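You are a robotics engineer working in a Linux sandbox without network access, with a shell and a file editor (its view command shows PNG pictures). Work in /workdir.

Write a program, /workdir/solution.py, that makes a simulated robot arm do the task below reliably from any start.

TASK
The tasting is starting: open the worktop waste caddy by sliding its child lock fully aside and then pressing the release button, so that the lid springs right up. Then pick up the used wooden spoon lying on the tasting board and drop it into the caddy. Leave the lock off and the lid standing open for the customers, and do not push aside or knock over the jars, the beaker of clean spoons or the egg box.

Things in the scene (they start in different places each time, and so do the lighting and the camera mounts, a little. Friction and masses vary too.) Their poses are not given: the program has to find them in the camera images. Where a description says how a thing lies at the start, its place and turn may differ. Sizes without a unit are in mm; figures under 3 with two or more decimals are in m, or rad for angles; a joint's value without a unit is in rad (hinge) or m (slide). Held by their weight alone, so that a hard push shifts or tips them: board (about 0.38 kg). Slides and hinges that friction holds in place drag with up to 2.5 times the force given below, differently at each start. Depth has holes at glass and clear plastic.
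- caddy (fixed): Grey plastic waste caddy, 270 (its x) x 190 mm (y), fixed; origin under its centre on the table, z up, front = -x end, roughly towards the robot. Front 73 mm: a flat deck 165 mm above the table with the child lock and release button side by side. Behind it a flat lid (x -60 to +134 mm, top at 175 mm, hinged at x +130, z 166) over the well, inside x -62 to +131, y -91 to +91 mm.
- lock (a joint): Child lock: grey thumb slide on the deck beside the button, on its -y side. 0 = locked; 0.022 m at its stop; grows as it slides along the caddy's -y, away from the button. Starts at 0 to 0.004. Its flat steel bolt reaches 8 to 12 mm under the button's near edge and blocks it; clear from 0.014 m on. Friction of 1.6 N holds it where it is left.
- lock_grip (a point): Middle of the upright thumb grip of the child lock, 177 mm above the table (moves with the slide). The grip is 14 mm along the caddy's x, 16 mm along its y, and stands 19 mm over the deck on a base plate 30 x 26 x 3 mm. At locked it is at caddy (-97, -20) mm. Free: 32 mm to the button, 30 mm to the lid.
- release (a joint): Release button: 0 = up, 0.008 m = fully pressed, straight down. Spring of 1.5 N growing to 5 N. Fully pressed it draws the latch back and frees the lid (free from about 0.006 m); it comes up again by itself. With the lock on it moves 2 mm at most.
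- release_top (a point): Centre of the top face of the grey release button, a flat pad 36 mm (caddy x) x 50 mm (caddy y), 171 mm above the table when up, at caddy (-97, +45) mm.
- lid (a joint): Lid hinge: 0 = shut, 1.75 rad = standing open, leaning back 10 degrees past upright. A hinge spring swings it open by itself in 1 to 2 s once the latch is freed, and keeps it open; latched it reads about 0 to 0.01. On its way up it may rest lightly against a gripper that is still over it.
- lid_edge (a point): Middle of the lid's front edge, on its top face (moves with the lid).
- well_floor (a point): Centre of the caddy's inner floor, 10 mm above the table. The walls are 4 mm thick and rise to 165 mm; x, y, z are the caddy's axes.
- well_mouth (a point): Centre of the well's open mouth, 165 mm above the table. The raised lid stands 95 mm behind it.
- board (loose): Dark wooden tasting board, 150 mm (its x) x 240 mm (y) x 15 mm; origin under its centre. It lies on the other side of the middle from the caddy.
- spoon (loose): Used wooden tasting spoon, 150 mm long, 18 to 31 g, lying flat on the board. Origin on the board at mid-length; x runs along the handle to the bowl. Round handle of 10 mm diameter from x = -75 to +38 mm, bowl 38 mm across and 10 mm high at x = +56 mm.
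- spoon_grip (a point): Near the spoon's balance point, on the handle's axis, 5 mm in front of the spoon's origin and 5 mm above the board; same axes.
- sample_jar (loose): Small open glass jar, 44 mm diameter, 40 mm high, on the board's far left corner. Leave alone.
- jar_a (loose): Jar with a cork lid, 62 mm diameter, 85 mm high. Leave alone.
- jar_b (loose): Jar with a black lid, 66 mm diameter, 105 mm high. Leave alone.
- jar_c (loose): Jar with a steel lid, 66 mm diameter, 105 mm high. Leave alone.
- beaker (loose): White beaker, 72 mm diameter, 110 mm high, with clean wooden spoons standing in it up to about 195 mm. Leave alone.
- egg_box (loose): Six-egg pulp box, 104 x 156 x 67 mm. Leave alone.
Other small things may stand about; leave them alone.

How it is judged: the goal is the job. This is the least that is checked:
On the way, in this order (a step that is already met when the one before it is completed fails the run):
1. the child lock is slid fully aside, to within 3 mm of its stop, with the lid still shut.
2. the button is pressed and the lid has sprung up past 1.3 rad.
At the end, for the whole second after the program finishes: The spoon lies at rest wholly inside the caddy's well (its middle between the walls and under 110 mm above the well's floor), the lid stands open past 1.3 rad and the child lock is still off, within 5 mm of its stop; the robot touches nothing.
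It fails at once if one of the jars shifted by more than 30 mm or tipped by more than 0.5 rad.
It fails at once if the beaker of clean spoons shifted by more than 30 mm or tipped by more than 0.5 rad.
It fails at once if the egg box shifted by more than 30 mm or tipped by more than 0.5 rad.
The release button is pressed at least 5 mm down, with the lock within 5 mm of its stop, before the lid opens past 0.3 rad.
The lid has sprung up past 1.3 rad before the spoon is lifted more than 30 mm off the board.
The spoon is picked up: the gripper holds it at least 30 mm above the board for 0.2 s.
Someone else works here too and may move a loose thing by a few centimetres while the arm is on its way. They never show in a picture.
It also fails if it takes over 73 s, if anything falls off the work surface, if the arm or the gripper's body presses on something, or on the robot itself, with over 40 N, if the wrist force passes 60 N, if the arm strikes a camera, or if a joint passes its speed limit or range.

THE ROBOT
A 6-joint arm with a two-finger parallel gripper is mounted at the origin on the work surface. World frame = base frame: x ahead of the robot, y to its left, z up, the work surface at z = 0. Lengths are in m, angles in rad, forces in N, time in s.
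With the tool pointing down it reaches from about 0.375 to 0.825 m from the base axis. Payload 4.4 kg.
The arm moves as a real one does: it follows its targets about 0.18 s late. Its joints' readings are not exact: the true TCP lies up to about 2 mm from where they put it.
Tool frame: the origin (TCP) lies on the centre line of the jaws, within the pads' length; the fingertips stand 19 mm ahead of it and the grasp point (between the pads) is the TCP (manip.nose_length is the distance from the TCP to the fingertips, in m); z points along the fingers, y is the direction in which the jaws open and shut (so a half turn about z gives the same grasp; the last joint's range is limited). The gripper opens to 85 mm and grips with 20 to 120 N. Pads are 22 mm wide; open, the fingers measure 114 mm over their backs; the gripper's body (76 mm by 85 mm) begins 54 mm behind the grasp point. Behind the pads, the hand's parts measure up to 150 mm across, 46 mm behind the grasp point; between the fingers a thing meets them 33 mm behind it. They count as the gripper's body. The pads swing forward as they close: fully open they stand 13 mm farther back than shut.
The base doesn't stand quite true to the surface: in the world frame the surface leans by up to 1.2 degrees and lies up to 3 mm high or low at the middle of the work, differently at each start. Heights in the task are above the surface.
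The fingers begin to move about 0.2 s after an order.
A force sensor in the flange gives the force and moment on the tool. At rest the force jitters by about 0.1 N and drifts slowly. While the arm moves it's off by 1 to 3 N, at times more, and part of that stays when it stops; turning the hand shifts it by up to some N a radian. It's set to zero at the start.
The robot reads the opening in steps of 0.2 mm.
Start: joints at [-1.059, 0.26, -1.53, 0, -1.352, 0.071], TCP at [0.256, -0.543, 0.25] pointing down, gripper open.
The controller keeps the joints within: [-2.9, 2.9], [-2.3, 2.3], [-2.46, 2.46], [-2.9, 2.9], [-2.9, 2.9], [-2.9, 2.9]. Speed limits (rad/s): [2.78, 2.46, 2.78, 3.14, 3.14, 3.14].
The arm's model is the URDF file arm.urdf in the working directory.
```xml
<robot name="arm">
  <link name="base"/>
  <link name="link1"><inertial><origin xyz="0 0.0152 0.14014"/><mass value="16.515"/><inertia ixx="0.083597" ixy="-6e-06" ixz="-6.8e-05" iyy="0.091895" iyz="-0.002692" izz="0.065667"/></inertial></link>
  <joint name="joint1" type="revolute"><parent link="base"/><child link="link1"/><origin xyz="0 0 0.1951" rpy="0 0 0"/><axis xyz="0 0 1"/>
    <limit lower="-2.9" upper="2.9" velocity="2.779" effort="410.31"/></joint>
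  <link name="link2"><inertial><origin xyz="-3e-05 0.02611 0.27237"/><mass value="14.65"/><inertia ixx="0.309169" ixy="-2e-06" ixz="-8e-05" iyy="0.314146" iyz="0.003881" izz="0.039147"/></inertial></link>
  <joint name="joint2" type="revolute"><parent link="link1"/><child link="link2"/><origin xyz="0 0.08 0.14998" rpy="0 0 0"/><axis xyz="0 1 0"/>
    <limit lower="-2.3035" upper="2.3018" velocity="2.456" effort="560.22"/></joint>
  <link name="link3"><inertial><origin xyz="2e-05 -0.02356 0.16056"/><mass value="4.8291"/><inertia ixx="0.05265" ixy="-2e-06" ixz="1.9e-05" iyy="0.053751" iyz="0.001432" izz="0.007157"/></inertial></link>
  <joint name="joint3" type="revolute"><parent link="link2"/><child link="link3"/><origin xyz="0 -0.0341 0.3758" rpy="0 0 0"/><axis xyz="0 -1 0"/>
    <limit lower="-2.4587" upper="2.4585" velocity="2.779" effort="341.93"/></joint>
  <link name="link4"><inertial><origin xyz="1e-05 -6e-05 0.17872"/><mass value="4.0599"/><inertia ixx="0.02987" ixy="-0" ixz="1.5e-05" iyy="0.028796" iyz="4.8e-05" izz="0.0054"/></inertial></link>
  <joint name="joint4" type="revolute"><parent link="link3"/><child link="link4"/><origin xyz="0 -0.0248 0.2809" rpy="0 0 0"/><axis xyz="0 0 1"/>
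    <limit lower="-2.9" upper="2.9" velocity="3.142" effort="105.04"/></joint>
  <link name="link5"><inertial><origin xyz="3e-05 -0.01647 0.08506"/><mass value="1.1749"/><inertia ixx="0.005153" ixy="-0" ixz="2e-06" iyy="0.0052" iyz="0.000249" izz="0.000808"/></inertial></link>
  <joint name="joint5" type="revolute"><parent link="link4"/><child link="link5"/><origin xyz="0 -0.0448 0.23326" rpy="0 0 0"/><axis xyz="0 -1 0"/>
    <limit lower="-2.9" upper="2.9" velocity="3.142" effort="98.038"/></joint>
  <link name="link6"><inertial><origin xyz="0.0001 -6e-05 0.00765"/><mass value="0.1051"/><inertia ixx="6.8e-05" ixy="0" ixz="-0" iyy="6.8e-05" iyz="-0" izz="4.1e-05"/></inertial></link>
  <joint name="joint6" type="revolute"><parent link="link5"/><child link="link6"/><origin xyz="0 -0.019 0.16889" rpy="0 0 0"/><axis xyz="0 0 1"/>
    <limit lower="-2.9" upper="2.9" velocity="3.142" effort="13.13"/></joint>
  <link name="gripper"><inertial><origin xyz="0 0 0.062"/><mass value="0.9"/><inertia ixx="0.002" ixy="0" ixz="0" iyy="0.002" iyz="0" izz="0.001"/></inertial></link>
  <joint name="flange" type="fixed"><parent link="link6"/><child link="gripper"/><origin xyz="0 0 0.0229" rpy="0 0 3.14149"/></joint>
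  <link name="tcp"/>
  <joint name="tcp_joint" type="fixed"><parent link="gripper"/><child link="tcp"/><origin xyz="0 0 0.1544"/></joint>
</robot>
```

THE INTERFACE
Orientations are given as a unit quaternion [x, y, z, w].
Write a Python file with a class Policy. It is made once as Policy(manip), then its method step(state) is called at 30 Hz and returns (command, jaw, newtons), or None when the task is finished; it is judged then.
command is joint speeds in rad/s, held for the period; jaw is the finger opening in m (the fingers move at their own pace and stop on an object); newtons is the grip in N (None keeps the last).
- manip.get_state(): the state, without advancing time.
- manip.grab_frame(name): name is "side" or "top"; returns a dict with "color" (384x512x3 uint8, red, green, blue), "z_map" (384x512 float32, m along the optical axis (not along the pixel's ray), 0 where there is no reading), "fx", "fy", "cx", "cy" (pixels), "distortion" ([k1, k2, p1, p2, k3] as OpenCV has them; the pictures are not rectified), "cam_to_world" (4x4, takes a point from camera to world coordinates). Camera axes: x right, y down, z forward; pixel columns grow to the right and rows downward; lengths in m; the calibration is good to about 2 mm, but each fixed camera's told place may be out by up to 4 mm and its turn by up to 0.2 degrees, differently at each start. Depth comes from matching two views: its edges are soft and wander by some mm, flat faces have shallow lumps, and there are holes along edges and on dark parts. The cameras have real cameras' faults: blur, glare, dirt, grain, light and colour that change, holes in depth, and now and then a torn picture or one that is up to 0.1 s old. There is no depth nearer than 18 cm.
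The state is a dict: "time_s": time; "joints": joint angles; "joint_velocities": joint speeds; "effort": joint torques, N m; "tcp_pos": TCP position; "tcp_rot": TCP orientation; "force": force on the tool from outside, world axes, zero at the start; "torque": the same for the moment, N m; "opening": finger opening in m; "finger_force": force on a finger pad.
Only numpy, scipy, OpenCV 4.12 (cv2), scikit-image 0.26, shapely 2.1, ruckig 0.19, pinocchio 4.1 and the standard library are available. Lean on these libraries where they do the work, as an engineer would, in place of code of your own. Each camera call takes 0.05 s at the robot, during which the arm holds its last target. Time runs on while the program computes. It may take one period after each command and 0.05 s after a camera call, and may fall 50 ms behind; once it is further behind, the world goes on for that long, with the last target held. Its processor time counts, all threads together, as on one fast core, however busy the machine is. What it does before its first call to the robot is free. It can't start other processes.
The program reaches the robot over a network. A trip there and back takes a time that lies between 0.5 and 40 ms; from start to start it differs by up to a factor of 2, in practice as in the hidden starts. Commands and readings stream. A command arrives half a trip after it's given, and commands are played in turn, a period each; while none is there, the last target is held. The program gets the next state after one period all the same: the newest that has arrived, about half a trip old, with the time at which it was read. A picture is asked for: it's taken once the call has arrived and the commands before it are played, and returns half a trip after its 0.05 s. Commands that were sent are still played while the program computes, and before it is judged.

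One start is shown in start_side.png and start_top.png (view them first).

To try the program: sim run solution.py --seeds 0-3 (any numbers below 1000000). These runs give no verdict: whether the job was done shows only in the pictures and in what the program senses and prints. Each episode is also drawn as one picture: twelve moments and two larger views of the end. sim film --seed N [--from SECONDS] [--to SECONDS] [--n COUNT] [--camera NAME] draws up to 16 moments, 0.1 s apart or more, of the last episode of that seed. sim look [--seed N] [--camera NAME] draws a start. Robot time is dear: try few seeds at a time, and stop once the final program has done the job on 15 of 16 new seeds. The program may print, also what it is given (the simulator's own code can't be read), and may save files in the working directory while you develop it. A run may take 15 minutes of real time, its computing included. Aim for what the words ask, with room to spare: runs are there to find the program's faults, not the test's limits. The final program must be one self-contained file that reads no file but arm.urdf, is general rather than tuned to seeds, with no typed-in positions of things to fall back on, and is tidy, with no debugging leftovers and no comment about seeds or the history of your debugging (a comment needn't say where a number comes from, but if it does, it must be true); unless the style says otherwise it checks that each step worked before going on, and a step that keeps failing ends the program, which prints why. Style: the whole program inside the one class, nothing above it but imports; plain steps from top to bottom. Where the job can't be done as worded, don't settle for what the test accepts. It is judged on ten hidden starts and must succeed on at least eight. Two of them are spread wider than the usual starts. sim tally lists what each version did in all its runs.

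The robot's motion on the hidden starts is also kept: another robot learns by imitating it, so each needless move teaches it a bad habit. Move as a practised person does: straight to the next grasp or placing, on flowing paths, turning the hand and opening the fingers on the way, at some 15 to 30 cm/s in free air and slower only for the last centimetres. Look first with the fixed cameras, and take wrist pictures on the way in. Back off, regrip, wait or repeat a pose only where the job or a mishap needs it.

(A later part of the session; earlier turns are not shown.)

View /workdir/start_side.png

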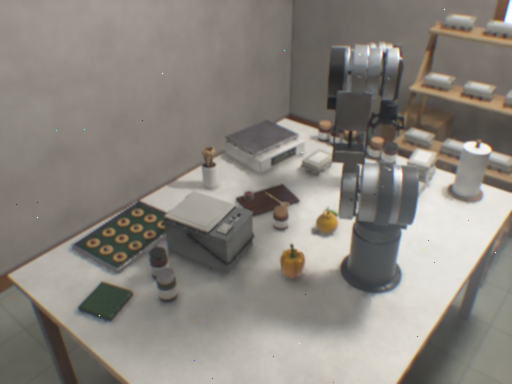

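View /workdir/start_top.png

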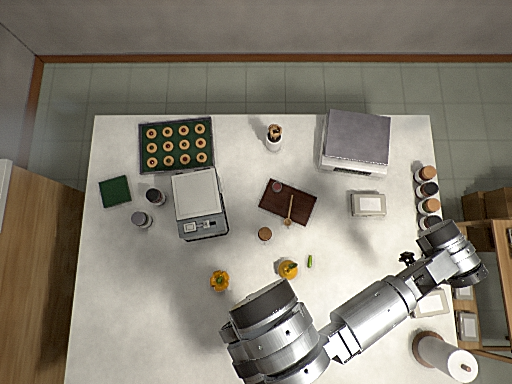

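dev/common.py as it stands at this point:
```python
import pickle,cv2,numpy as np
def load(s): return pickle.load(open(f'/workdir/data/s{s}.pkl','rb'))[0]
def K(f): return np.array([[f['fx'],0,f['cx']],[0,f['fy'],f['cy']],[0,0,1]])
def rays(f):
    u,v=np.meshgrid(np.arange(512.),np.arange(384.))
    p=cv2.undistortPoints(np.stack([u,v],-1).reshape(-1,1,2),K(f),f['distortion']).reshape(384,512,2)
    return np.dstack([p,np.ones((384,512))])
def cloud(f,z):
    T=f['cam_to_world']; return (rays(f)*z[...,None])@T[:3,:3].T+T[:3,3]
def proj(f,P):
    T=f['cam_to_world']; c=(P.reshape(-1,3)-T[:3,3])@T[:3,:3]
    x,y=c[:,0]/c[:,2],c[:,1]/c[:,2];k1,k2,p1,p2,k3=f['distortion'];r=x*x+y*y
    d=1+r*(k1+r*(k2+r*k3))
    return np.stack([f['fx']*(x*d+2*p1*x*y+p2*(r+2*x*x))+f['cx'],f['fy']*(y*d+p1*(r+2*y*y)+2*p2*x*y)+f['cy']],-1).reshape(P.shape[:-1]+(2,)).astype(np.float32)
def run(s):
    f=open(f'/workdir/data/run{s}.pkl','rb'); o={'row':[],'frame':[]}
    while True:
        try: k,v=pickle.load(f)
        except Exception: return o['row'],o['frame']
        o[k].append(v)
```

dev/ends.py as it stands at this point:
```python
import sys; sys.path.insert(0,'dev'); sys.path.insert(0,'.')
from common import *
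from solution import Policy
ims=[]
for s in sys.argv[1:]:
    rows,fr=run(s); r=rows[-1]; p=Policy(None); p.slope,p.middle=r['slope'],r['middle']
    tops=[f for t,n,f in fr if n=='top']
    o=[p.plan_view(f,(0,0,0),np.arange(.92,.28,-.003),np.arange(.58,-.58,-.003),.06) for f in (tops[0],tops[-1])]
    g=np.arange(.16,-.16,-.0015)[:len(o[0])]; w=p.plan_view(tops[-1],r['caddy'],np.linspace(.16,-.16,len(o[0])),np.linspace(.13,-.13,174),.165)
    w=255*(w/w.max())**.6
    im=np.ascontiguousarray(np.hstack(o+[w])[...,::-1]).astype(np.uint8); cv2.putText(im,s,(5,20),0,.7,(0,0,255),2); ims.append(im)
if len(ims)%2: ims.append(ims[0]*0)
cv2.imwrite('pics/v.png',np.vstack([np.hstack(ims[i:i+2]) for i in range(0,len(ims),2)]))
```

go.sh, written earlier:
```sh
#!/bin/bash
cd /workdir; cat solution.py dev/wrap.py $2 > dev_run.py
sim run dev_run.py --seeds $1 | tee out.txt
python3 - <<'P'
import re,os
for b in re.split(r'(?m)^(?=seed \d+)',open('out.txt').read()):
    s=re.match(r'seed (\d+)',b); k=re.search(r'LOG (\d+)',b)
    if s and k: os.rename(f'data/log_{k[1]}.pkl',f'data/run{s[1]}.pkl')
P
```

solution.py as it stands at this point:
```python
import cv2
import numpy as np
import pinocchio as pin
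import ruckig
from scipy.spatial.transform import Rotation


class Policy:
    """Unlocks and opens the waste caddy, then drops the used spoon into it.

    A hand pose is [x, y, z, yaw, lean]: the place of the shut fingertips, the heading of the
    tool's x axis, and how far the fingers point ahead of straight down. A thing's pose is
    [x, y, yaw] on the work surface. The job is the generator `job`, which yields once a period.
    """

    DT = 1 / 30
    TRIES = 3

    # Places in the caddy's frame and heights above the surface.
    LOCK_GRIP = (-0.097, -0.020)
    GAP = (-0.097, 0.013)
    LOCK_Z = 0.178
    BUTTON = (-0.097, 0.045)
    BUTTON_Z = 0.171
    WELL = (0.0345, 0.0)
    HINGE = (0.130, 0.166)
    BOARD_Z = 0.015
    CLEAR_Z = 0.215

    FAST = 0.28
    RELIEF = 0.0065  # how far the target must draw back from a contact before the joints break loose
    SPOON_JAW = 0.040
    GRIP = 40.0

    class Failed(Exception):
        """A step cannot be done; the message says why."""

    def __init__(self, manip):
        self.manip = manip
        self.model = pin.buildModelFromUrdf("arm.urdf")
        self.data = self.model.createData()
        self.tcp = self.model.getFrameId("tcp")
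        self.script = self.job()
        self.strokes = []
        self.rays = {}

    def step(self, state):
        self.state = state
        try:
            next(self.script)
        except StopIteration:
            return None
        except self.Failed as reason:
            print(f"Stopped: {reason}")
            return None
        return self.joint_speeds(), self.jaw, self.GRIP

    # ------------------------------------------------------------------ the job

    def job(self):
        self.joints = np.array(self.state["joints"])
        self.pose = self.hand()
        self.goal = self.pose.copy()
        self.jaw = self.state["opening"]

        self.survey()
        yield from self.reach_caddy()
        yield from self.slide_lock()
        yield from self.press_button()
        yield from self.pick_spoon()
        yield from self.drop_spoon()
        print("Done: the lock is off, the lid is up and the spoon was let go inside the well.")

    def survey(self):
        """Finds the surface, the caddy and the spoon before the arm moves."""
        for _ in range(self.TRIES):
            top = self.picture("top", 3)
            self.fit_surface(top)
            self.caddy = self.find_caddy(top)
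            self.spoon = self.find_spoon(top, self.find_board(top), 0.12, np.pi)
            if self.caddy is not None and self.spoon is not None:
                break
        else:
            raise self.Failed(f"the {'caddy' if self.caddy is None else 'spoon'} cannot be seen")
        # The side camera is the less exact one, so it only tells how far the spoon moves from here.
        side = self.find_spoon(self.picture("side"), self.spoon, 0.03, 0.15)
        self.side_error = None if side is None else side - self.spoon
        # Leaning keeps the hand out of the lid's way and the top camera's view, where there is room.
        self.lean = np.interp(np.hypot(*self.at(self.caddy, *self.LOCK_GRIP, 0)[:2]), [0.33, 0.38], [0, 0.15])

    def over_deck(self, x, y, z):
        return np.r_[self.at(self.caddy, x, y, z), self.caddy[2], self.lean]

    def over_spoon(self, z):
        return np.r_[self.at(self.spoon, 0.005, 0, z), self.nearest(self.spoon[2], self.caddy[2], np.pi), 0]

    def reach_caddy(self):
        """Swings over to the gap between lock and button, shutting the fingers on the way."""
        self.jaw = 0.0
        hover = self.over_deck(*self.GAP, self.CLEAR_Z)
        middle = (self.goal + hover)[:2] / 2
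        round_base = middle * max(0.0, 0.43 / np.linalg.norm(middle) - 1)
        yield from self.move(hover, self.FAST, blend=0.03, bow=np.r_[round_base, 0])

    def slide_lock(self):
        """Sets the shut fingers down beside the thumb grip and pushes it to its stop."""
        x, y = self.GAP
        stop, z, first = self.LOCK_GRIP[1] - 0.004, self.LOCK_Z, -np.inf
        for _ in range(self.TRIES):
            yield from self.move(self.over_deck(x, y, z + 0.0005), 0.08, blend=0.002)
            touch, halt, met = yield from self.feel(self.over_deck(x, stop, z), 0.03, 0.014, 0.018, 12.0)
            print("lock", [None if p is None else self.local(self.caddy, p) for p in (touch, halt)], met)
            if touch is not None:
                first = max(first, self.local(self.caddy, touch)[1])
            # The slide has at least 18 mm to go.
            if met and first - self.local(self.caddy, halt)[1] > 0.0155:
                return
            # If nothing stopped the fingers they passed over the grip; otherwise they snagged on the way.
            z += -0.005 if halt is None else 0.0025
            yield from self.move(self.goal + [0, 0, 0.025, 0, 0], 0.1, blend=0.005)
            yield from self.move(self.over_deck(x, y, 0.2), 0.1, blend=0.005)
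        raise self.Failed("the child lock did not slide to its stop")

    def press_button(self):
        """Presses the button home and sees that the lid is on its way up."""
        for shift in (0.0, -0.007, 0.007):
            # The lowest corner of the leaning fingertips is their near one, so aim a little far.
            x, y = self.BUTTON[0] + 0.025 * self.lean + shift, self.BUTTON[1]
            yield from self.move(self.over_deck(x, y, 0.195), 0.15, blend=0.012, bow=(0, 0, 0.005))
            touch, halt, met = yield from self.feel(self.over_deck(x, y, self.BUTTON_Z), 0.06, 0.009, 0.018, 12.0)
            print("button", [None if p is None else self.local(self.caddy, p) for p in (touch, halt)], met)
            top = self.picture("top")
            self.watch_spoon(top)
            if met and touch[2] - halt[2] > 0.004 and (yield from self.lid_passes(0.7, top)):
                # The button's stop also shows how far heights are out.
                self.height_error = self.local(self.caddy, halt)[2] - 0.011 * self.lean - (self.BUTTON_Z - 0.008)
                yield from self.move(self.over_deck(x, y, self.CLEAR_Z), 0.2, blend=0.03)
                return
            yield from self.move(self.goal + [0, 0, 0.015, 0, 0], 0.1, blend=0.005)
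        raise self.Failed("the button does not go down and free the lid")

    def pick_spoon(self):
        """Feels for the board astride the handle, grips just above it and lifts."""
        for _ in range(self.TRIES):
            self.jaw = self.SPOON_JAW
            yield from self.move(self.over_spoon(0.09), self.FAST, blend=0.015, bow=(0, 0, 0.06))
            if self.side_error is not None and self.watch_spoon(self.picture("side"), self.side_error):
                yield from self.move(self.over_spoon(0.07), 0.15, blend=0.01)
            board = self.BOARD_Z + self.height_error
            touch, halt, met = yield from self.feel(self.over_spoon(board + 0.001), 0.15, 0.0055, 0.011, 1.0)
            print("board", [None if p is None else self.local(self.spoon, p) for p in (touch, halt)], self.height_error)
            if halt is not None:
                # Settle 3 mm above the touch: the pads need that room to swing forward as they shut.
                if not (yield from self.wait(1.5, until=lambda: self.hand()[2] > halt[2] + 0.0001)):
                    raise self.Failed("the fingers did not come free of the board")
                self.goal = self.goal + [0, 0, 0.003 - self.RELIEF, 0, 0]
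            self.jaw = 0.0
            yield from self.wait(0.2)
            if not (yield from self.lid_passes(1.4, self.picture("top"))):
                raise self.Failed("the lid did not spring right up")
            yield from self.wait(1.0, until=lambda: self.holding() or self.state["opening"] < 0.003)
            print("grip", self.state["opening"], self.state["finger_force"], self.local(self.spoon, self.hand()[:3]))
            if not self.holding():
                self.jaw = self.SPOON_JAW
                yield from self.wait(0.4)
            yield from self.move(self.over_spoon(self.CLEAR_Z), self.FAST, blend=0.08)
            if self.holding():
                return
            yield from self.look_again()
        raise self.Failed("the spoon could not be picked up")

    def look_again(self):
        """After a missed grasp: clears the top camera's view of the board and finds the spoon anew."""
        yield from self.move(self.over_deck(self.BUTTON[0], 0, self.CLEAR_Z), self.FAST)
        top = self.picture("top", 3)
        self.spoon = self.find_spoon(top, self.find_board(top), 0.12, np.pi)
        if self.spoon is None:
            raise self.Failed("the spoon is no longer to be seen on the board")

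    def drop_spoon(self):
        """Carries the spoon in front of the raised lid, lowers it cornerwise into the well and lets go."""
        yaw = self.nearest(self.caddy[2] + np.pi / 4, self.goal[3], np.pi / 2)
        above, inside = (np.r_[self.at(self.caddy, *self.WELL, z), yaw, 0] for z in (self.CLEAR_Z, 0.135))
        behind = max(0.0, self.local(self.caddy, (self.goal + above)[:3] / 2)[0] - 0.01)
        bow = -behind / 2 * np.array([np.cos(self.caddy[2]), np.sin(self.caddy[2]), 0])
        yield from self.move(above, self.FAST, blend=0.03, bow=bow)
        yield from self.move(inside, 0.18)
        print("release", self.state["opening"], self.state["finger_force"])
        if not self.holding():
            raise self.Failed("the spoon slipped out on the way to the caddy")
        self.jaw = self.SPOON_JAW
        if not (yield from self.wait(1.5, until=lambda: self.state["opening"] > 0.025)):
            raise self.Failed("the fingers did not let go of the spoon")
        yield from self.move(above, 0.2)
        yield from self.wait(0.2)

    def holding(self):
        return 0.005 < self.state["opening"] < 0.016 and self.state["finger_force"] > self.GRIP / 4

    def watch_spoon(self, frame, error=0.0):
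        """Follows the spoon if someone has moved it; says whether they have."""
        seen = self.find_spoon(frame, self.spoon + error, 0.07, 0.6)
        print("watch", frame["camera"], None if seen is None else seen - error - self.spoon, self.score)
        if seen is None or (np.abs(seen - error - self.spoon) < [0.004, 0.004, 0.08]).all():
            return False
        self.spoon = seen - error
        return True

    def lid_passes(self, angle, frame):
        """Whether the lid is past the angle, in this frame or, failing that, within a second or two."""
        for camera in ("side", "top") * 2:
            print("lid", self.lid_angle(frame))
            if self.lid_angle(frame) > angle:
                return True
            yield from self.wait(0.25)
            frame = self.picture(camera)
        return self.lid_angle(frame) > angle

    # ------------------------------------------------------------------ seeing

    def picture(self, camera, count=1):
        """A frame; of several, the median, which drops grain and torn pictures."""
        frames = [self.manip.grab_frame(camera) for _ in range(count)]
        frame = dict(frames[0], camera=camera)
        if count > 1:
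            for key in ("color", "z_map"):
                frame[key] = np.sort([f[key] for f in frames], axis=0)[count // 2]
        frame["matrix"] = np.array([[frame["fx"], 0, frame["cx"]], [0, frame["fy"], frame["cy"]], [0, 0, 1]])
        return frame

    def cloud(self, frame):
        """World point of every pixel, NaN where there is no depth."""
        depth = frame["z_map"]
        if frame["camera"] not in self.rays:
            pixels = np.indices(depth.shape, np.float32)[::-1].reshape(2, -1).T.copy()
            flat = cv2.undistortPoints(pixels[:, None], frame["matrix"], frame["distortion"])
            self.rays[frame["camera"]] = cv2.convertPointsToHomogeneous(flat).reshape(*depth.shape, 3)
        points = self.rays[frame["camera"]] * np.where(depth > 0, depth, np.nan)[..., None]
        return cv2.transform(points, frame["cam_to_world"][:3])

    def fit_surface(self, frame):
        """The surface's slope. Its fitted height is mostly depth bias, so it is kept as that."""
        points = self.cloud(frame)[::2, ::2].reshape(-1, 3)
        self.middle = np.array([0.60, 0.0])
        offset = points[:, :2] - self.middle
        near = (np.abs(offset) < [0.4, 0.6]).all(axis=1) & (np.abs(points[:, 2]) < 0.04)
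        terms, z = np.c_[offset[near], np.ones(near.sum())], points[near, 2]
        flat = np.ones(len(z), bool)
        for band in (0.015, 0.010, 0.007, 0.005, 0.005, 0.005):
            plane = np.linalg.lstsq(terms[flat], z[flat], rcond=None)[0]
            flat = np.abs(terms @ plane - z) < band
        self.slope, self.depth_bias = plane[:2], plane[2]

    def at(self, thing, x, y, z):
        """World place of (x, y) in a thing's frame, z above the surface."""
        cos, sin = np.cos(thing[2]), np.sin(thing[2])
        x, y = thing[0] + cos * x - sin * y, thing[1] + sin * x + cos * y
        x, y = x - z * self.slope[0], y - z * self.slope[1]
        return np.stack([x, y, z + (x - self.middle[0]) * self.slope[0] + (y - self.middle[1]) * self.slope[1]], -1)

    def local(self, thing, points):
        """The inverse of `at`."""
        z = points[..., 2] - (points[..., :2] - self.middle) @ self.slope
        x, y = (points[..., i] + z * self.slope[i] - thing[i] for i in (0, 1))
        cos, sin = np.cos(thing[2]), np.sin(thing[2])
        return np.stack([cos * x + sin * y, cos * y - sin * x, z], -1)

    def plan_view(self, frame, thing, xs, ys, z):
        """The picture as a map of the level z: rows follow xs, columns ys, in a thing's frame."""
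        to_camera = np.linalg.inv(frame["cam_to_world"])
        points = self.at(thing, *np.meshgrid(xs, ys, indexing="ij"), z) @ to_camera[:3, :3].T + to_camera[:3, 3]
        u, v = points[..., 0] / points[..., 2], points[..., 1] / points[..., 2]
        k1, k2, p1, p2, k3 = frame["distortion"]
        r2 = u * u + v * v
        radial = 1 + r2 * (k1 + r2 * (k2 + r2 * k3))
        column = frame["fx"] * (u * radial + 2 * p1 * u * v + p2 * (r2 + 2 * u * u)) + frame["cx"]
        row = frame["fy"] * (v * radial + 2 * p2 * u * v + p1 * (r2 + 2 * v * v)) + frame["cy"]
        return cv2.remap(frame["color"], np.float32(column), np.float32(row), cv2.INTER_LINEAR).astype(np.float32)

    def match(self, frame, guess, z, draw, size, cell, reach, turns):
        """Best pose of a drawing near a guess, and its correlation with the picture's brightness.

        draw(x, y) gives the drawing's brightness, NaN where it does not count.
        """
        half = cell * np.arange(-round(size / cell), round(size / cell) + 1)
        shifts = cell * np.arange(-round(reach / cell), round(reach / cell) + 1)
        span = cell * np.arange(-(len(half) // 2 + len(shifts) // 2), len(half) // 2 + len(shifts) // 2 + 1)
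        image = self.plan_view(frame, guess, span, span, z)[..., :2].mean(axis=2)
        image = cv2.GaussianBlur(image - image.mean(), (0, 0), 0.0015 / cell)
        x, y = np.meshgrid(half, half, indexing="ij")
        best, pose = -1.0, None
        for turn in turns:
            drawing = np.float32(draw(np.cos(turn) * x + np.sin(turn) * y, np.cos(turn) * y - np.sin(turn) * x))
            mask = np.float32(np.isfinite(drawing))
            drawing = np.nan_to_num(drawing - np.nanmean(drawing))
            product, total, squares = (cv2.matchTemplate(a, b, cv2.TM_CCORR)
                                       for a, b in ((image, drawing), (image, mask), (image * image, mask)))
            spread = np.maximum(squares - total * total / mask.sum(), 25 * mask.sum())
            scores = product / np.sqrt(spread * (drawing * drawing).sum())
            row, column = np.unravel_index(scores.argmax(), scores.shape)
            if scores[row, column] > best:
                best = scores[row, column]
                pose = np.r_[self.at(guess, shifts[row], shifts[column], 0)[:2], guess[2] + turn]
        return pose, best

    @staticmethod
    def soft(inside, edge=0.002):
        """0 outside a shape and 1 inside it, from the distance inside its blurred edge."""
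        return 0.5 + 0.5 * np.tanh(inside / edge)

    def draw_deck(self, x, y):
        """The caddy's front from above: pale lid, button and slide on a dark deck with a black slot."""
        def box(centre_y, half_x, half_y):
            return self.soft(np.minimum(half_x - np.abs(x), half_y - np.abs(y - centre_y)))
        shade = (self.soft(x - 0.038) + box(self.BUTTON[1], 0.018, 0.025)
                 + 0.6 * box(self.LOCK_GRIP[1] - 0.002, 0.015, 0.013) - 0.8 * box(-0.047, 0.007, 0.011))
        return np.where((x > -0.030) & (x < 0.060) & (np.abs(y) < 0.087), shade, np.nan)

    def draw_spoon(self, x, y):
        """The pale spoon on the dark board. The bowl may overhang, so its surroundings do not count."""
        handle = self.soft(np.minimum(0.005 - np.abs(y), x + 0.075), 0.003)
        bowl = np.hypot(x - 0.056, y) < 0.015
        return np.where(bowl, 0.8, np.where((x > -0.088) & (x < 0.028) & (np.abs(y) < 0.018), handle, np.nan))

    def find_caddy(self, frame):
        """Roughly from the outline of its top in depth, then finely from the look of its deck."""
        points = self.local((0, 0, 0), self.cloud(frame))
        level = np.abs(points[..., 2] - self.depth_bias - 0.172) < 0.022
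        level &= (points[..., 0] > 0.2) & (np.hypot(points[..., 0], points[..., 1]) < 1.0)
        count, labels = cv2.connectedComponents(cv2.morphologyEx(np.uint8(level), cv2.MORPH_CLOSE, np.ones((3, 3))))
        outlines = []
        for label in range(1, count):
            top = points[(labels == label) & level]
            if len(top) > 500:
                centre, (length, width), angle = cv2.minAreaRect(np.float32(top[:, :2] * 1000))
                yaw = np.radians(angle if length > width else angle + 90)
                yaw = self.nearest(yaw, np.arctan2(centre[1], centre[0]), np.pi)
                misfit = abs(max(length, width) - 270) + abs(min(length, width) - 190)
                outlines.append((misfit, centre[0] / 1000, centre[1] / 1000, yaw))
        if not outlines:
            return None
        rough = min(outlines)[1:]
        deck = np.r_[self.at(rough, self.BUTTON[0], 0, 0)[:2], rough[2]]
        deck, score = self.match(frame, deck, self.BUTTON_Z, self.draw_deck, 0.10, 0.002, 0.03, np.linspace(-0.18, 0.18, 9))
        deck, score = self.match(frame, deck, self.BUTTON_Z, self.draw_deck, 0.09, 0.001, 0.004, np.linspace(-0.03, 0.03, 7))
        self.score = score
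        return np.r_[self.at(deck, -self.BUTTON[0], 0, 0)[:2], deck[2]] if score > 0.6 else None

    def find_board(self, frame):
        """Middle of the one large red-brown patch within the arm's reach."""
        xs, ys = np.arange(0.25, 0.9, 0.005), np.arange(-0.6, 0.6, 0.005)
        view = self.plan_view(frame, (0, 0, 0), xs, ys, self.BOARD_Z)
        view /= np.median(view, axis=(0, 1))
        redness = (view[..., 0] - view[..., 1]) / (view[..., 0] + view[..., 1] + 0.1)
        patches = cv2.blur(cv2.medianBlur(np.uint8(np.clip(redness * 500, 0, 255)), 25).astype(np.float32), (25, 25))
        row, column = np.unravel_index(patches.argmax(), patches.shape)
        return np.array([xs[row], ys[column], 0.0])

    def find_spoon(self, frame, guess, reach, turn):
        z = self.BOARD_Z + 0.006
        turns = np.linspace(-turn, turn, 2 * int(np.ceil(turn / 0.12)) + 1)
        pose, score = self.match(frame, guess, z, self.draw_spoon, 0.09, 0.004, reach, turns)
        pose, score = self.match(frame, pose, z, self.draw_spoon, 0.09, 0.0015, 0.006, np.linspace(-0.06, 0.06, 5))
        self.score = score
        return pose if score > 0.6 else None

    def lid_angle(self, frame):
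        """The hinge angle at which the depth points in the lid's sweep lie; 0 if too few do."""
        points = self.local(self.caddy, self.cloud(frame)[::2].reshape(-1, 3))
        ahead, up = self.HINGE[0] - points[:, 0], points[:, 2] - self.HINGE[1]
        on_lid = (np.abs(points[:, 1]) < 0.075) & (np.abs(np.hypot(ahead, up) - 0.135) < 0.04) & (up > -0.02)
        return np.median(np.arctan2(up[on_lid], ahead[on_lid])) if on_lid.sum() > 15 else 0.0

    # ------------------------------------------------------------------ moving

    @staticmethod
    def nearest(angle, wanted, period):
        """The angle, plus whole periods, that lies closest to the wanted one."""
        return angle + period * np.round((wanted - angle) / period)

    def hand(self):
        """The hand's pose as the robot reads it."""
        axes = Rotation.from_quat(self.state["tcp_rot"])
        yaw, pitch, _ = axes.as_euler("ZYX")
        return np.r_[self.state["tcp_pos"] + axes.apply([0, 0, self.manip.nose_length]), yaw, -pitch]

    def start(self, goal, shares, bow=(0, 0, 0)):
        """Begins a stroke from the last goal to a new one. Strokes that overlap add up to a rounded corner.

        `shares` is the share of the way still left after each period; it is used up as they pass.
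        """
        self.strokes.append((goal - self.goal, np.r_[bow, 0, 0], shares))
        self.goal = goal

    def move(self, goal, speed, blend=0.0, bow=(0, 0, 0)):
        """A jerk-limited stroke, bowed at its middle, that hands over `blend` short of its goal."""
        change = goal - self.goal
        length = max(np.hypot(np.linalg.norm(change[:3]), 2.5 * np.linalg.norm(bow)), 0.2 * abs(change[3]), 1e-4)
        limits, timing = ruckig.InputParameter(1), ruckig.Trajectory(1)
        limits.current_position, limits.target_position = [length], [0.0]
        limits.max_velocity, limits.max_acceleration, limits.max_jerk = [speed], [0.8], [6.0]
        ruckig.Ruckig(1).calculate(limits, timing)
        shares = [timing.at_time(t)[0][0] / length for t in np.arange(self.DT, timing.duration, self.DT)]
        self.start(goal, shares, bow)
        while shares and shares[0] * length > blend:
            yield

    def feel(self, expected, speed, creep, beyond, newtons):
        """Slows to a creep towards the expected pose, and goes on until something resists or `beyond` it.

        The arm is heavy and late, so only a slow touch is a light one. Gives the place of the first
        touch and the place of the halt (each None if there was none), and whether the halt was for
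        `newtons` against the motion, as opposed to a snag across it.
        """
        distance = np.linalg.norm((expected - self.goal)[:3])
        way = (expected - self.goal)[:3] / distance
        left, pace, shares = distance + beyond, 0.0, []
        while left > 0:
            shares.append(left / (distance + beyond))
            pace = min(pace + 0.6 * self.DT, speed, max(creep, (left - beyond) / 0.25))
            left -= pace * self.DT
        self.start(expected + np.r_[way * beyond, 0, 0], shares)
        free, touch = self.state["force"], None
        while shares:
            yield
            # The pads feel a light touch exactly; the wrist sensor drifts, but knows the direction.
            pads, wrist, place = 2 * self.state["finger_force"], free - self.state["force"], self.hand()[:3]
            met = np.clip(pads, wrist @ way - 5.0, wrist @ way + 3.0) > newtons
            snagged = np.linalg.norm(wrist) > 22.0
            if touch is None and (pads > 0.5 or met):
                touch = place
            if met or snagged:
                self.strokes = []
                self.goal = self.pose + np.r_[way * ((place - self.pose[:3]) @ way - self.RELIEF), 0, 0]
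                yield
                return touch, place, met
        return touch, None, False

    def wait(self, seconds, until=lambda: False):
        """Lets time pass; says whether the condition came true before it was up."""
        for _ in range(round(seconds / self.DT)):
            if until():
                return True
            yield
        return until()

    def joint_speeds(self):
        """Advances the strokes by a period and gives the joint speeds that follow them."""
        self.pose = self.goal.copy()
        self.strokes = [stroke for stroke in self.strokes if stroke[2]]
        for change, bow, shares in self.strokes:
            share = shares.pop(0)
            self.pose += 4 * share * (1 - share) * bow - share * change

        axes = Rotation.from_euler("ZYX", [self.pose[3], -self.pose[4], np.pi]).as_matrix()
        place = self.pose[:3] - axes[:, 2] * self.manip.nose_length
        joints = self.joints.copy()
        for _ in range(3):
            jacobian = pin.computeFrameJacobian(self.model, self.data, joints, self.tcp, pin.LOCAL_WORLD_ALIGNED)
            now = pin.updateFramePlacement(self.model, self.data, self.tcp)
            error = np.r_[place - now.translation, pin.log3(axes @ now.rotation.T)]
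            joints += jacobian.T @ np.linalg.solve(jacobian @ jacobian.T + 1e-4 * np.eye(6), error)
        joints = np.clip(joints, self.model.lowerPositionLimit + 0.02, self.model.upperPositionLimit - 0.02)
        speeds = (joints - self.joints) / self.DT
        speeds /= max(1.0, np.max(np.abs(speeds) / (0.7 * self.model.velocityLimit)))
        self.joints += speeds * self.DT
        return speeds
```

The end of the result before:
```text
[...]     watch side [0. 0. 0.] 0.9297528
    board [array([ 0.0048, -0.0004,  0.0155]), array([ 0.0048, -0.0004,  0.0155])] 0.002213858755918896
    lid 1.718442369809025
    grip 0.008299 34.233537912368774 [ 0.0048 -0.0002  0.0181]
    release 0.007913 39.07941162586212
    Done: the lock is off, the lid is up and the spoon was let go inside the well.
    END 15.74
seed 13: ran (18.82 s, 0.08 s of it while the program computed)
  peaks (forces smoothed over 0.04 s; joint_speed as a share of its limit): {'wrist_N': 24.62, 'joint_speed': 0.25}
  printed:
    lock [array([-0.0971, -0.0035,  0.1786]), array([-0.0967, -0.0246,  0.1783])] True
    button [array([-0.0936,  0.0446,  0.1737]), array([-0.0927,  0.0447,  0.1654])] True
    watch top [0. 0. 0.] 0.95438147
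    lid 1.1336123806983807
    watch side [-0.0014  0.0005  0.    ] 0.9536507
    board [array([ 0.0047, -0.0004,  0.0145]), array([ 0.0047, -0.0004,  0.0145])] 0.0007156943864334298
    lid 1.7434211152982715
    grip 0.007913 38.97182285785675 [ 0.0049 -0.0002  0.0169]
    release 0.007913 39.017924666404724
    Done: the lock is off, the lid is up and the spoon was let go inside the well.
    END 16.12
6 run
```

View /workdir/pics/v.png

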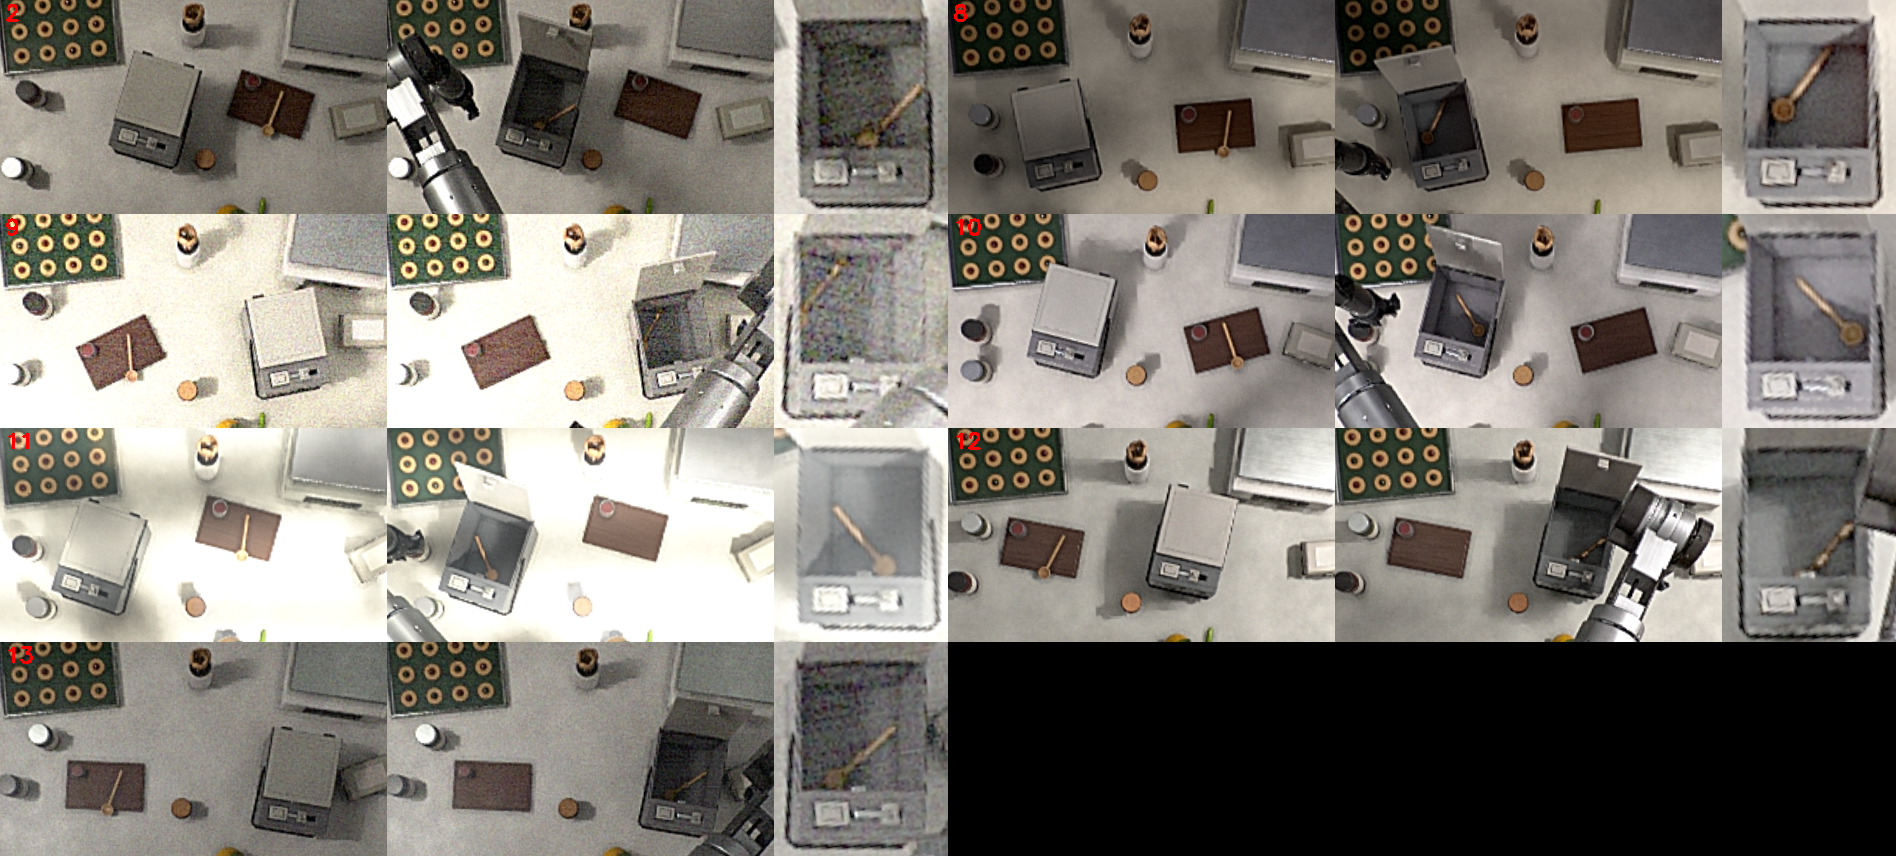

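```bash
cd /workdir; cat > dev/chk.py <<'E'
import sys; sys.path.insert(0,'dev'); sys.path.insert(0,'.')
from common import *
from solution import Policy
class M:
    def grab_frame(s,n): return s.f
for s in range(2,14):
    rows,fr=run(s); r=rows[-1]; p=Policy(M()); p.slope,p.middle=r['slope'],r['middle']; o=[]
    for t,n,f in fr[-2:]:
        p.manip.f=f; p.find_spoon(p.picture(n),r['spoon'],.07,.6); o.append(p.score)
    p.manip.f=fr[-2][2]; top=p.picture('top'); p.find_spoon(top,p.find_board(top),.12,np.pi); o.append(p.score)
    print(s,'empty board scores top/side/global',np.round(o,2))
worst=[]
for s in range(12):
    D=load(s)
    for n in D:
        G=np.array([cv2.GaussianBlur(f['color'].astype(np.float32).mean(2),(0,0),1.5) for f in D[n]]); G/=G.mean((1,2),keepdims=True); md=np.median(G,0)
        for i,g in enumerate(G): worst.append((np.percentile(abs(g-md),99.5),s,n,i))
worst.sort(reverse=True); print(worst[:8])
cv2.imwrite('pics/v.png',np.hstack([load(s)[n][i]['color'][...,::-1] for _,s,n,i in worst[:4]]))
E
python3 dev/chk.py
```

View /workdir/pics/v.png

```text
2 empty board scores top/side/global [0.57 0.55 0.59]
3 empty board scores top/side/global [0.54 0.55 0.69]
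4 empty board scores top/side/global [0.54 0.56 0.59]
5 empty board scores top/side/global [0.55 0.53 0.77]
6 empty board scores top/side/global [0.59 0.53 0.59]
7 empty board scores top/side/global [0.54 0.54 0.71]
8 empty board scores top/side/global [0.56 0.53 0.58]
9 empty board scores top/side/global [0.57 0.52 0.58]
10 empty board scores top/side/global [0.54 0.52 0.62]
11 empty board scores top/side/global [0.54 0.53 0.68]
12 empty board scores top/side/global [0.54 0.54 0.67]
13 empty board scores top/side/global [0.56 0.54 0.63]
[(np.float32(0.4583767), 11, 'side', 5), (np.float32(0.35898653), 11, 'side', 4), (np.float32(0.30220896), 11, 'side', 0), (np.float32(0.25754932), 11, 'top', 0), (np.float32(0.23177858), 11, 'top', 1), (np.float32(0.2187347), 10, 'side', 5), (np.float32(0.21613824), 11, 'side', 2), (np.float32(0.21113336), 8, 'top', 0)]
```

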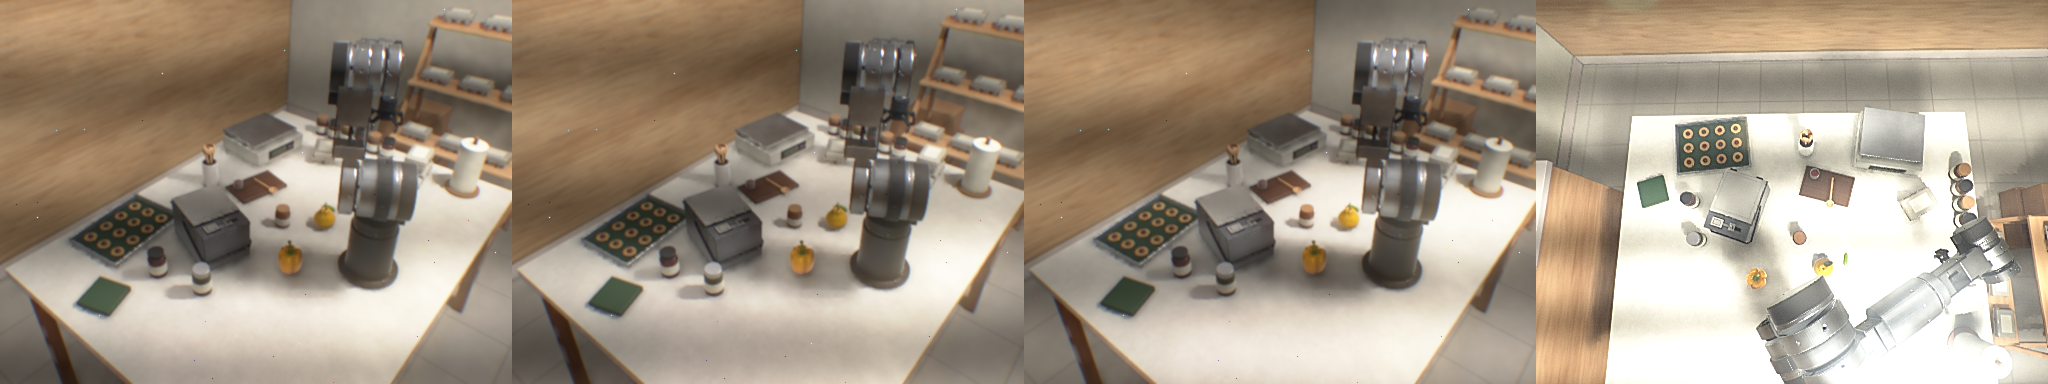

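```bash
cd /workdir; cat > dev/edit.py <<'PY'
import re
s=open('solution.py').read()
def rep(a,b):
    global s
    assert s.count(a)==1,a
    s=s.replace(a,b)
s=re.sub(r'(?m)^ +print\("(lock|button|board|grip|release|watch|lid)".*\n','',s)
s=re.sub(r'(?m)^ +self.score = score\n','',s)
rep("LOCK_Z = 0.178","LOCK_Z = 0.177")
rep("    GAP = (-0.097, 0.013)\n","    GAP = (-0.097, 0.013)  # where the fingers come down between lock and button\n")
rep("    CLEAR_Z = 0.215\n","    CLEAR_Z = 0.215  # fingertip height for passing over the caddy\n")
rep('''            yield from self.move(self.over_deck(x, y, z + 0.0005), 0.08, blend=0.002)
            touch, halt, met = yield from self.feel(self.over_deck(x, stop, z), 0.03, 0.014, 0.018, 12.0)
''','''            # Joint friction makes the hand sag as the descent turns into the push, so it starts high.
            yield from self.move(self.over_deck(x, y, z + 0.001), 0.08, blend=0.002)
            touch, halt, met = yield from self.feel(
                self.over_deck(x, stop, z), speed=0.03, creep=0.014, beyond=0.018, newtons=12.0)
''')
rep('''            # The slide has at least 18 mm to go.
            if met and first - self.local(self.caddy, halt)[1] > 0.0155:
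                return
            # If nothing stopped the fingers they passed over the grip; otherwise they snagged on the way.
            z += -0.005 if halt is None else 0.0025
''','''            # It is at its stop if it has slid a fair way and then resists with far more than its friction.
            if met and first - self.local(self.caddy, halt)[1] > 0.013:
                return
            # Halted short of the grip, the fingers were on the deck; otherwise they rode on or over the grip.
            z += 0.003 if halt is not None and self.local(self.caddy, halt)[1] > 0.003 else -0.004
''')
rep('''yield from self.feel(self.over_deck(x, y, self.BUTTON_Z), 0.06, 0.009, 0.018, 12.0)''','''yield from self.feel(
                self.over_deck(x, y, self.BUTTON_Z - 0.006), speed=0.06, creep=0.009, beyond=0.012, newtons=12.0)''')
rep("self.nearest(self.spoon[2], self.caddy[2], np.pi)","self.nearest(self.spoon[2], self.goal[3], np.pi)")
a=s.index("    def pick_spoon"); b=s.index("    def look_again")
s=s[:a]+'''    def pick_spoon(self):
        """Feels for the board astride the handle, grips just above it and lifts."""
        for _ in range(self.TRIES):
            self.jaw = self.SPOON_JAW
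            yield from self.move(self.over_spoon(0.06), self.FAST, blend=0.006, bow=(0, 0, 0.07))
            if self.side_error is not None and self.watch_spoon(self.picture("side"), self.side_error):
                yield from self.move(self.over_spoon(0.055), 0.15, blend=0.005)
            _, halt, _ = yield from self.feel(
                self.over_spoon(self.BOARD_Z + self.height_error), speed=0.15, creep=0.006, beyond=0.01, newtons=1.0)
            if halt is not None:
                # Settle 3 mm above the touch: the pads need that room to swing forward as they shut.
                if not (yield from self.wait(1.5, until=lambda: self.hand()[2] > halt[2] + 0.0001)):
                    raise self.Failed("the fingers did not come free of the board")
                self.goal = self.goal + [0, 0, 0.003 - self.RELIEF, 0, 0]
            self.jaw = 0.0
            yield from self.wait(0.1)
            if not (yield from self.lid_passes(1.4, self.picture("top"))):
                raise self.Failed("the lid did not spring right up")
            yield from self.wait(1.0, until=lambda: self.holding() or self.state["opening"] < 0.003)
            if not self.holding():
                self.jaw = self.SPOON_JAW
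                yield from self.wait(0.4)
            yield from self.move(self.over_spoon(self.CLEAR_Z), self.FAST, blend=0.08)
            if self.holding():
                return
            yield from self.look_again()
        raise self.Failed("the spoon could not be picked up")

'''+s[b:]
rep("(self.CLEAR_Z, 0.135)","(self.CLEAR_Z, 0.125)")
rep('''        yield from self.move(above, 0.2)
        yield from self.wait(0.2)
''','''        yield from self.move(above, 0.2)
        yield from self.wait(0.7)  # for the spoon to come to rest
''')
rep('''    def holding(self):
''','''    def holding(self):
        """Whether the fingers are pressing on something as thick as the handle."""
''')
a=s.index("    def watch_spoon"); b=s.index("    def lid_passes")
s=s[:a]+'''    def watch_spoon(self, frame, error=0.0):
        """Follows the spoon if someone has moved it, until two looks agree; says whether it moved."""
        moved = False
        for look in range(self.TRIES):
            if look:
                frame = self.picture(frame["camera"])
            seen = self.find_spoon(frame, self.spoon + error, 0.07, 0.6)
            if seen is None:
                continue
            if (np.abs(seen - error - self.spoon) < [0.005, 0.005, 0.1]).all():
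                break
            self.spoon, moved = seen - error, True
        return moved

'''+s[b:]
rep("max(creep, (left - beyond) / 0.25))","creep + 120 * max(0.0, left - beyond) ** 2)")
rep('''        deck, score = self.match(frame, deck, self.BUTTON_Z, self.draw_deck, 0.10, 0.002, 0.03, np.linspace(-0.18, 0.18, 9))
        deck, score = self.match(frame, deck, self.BUTTON_Z, self.draw_deck, 0.09, 0.001, 0.004, np.linspace(-0.03, 0.03, 7))
''','''        deck, _ = self.match(frame, deck, self.BUTTON_Z, self.draw_deck,
                             size=0.10, cell=0.0025, reach=0.05, turns=np.linspace(-0.3, 0.3, 13))
        deck, score = self.match(frame, deck, self.BUTTON_Z, self.draw_deck,
                                 size=0.09, cell=0.001, reach=0.004, turns=np.linspace(-0.03, 0.03, 7))
''')
rep('''        z = self.BOARD_Z + 0.006
''','''        """The spoon's pose within a reach and a turn of the guess, or None."""
        z = self.BOARD_Z + 0.006
''')
rep('''        pose, score = self.match(frame, guess, z, self.draw_spoon, 0.09, 0.004, reach, turns)
        pose, score = self.match(frame, pose, z, self.draw_spoon, 0.09, 0.0015, 0.006, np.linspace(-0.06, 0.06, 5))
        return pose if score > 0.6 else None
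''','''        pose, _ = self.match(frame, guess, z, self.draw_spoon, size=0.09, cell=0.004, reach=reach, turns=turns)
        pose, score = self.match(frame, pose, z, self.draw_spoon,
                                 size=0.09, cell=0.0015, reach=0.006, turns=np.linspace(-0.06, 0.06, 5))
        return pose if score > 0.68 else None
''')
rep('''        draw(x, y) gives the drawing's brightness, NaN where it does not count.
''','''        draw(x, y) gives the drawing's brightness, NaN where it does not count, out to `size` each way.
        It is tried at each of the turns, in steps of `cell` up to `reach` from the guess.
''')
rep('''        """The caddy's front from above: pale lid, button and slide on a dark deck with a black slot."""''',
'''        """The caddy's front, about the deck's middle: pale lid, button and slide, dark deck, black slot."""''')
rep('''    def over_deck(self, x, y, z):
''','''    def over_deck(self, x, y, z):
        """Hand pose at a place in the caddy's frame, the jaws along its y."""
''')
rep('''    def over_spoon(self, z):
''','''    def over_spoon(self, z):
        """Hand pose over the spoon's balance point, the jaws across its handle."""
''')
rep("            x, y = self.BUTTON[0] + 0.025","            x, y = self.BUTTON[0] + 0.025")
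rep("        self.rays = {}\n","        self.rays = {}\n")
rep('''        self.middle = np.array([0.60, 0.0])
''','')
s=s.replace("self.middle","self.MIDDLE")
rep("    # Places in the caddy's","    MIDDLE = np.array([0.60, 0.0])  # of the arm's reach, where the surface is taken to lie at z = 0\n\n    # Places in the caddy's")
open('solution.py','w').write(s)
PY
python3 dev/edit.py
sed -i 's/p.slope,p.middle=r\[.slope.\],r\[.middle.\]/p.slope=r["slope"]/' dev/trace.py dev/ends.py
cat > dev/talk.py <<'E'
_Quiet = Policy
class Policy(_Quiet):
    def feel(self, *a, **k):
        r = yield from super().feel(*a, **k)
        print("feel %.1f" % self.state["time_s"], [None if p is None else (self.local(self.caddy, p) * 1000).round(1) for p in r[:2]], r[2])
        return r
    def match(self, frame, *a, **k):
        r = super().match(frame, *a, **k); self._s = r[1]
        return r
    def watch_spoon(self, frame, error=0.0):
        b = self.spoon.copy(); r = super().watch_spoon(frame, error)
        print("watch", frame["camera"], r, self.spoon - b, "%.2f" % self._s)
        return r
E
cat > dev/mishap.py <<'E'
_Plain = Policy
class Policy(_Plain):
    """Fakes mishaps by corrupting beliefs; which one depends on the start."""
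    def survey(self):
        super().survey(); self._n = 0
        self._kind = 0 if self.caddy[1] > 0.15 else 1 if self.caddy[1] > 0 else 2
        print("mishap", self._kind)
        if self._kind == 0: self.LOCK_Z = 0.186
    def watch_spoon(self, frame, error=0.0):
        r = super().watch_spoon(frame, error); self._n += 1
        side = np.array([-np.sin(self.spoon[2]), np.cos(self.spoon[2]), 0])
        if self._kind == 0 and self._n == 1: self.spoon = self.spoon + [0.025, -0.03, 0.25]
        if self._kind == 1 and self._n == 2: self.spoon = self.spoon + 0.042 * side; return True
        if self._kind == 2 and self._n == 2: self.spoon = self.spoon + 0.022 * side; return True
        return r
E
cat dev/talk.py dev/peek.py > dev/x1.py; cat dev/talk.py dev/mishap.py dev/peek.py > dev/x2.py
for s in 0 2 3; do dev/go.sh $s dev/x2.py | grep -v "LOG\|drawn"; done; python3 dev/ends.py 0 2 3
```

View /workdir/pics/v.png

```text
seed 0: ran (21.57 s, 0.11 s of it while the program computed)
  peaks (forces smoothed over 0.04 s; joint_speed as a share of its limit): {'wrist_N': 26.67, 'joint_speed': 0.33}
  printed:
    mishap 0
    feel 6.5 [array([-96.7, -13.3, 186.6]), array([-96.1, -32.2, 186.7])] True
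    feel 8.4 [array([-93. ,  45.7, 174.7]), array([-93. ,  45.5, 166.9])] True
    watch top False [0. 0. 0.] 0.95
    watch side True [-0.0278  0.0291 -0.24  ] 0.89
    feel 13.5 [array([  97.1, -366.7,   17.5]), array([  97.1, -366.7,   17.5])] True
    Done: the lock is off, the lid is up and the spoon was let go inside the well.
    END 18.86
1 run
seed 2: ran (28.72 s, 0.12 s of it while the program computed)
  peaks (forces smoothed over 0.04 s; joint_speed as a share of its limit): {'wrist_N': 26.36, 'joint_speed': 0.32}
  printed:
    mishap 1
    feel 5.7 [array([-95.8,  -6.7, 179. ]), array([-95.4, -29. , 178.5])] True
    feel 8.0 [array([-92.6,  45. , 172.6]), array([-92.7,  45.4, 164.3])] True
    watch top False [0. 0. 0.] 0.94
    watch side False [0. 0. 0.] 0.92
    feel 12.7 [array([ 102. , -383.7,   15.2]), array([ 102. , -383.7,   15.2])] True
    watch side False [0. 0. 0.] 0.91
    feel 20.7 [array([ 106.4, -341.7,   14.9]), array([ 106.4, -341.7,   14.9])] True
    Done: the lock is off, the lid is up and the spoon was let go inside the well.
    END 26.02
1 run
seed 3: ran (25.81 s, 0.12 s of it while the program computed)
  peaks (forces smoothed over 0.04 s; joint_speed as a share of its limit): {'wrist_N': 33.01, 'joint_speed': 0.28}
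  printed:
    mishap 2
    feel 4.1 [array([-96.9,  -6.6, 177.5]), array([-96.7, -25.4, 177.4])] True
    feel 6.5 [array([-93. ,  44.3, 171.1]), array([-92.9,  44.5, 162.7])] True
    watch top False [0. 0. 0.] 0.94
    watch side False [0. 0. 0.] 0.94
    feel 9.8 [array([ 74.1, 367.4,  23. ]), array([ 74.1, 367.4,  23. ])] True
    watch side False [0. 0. 0.] 0.94
    feel 17.6 [array([ 79.4, 389.7,  13.1]), array([ 79.4, 389.7,  13.1])] True
    Done: the lock is off, the lid is up and the spoon was let go inside the well.
    END 23.11
1 run
```

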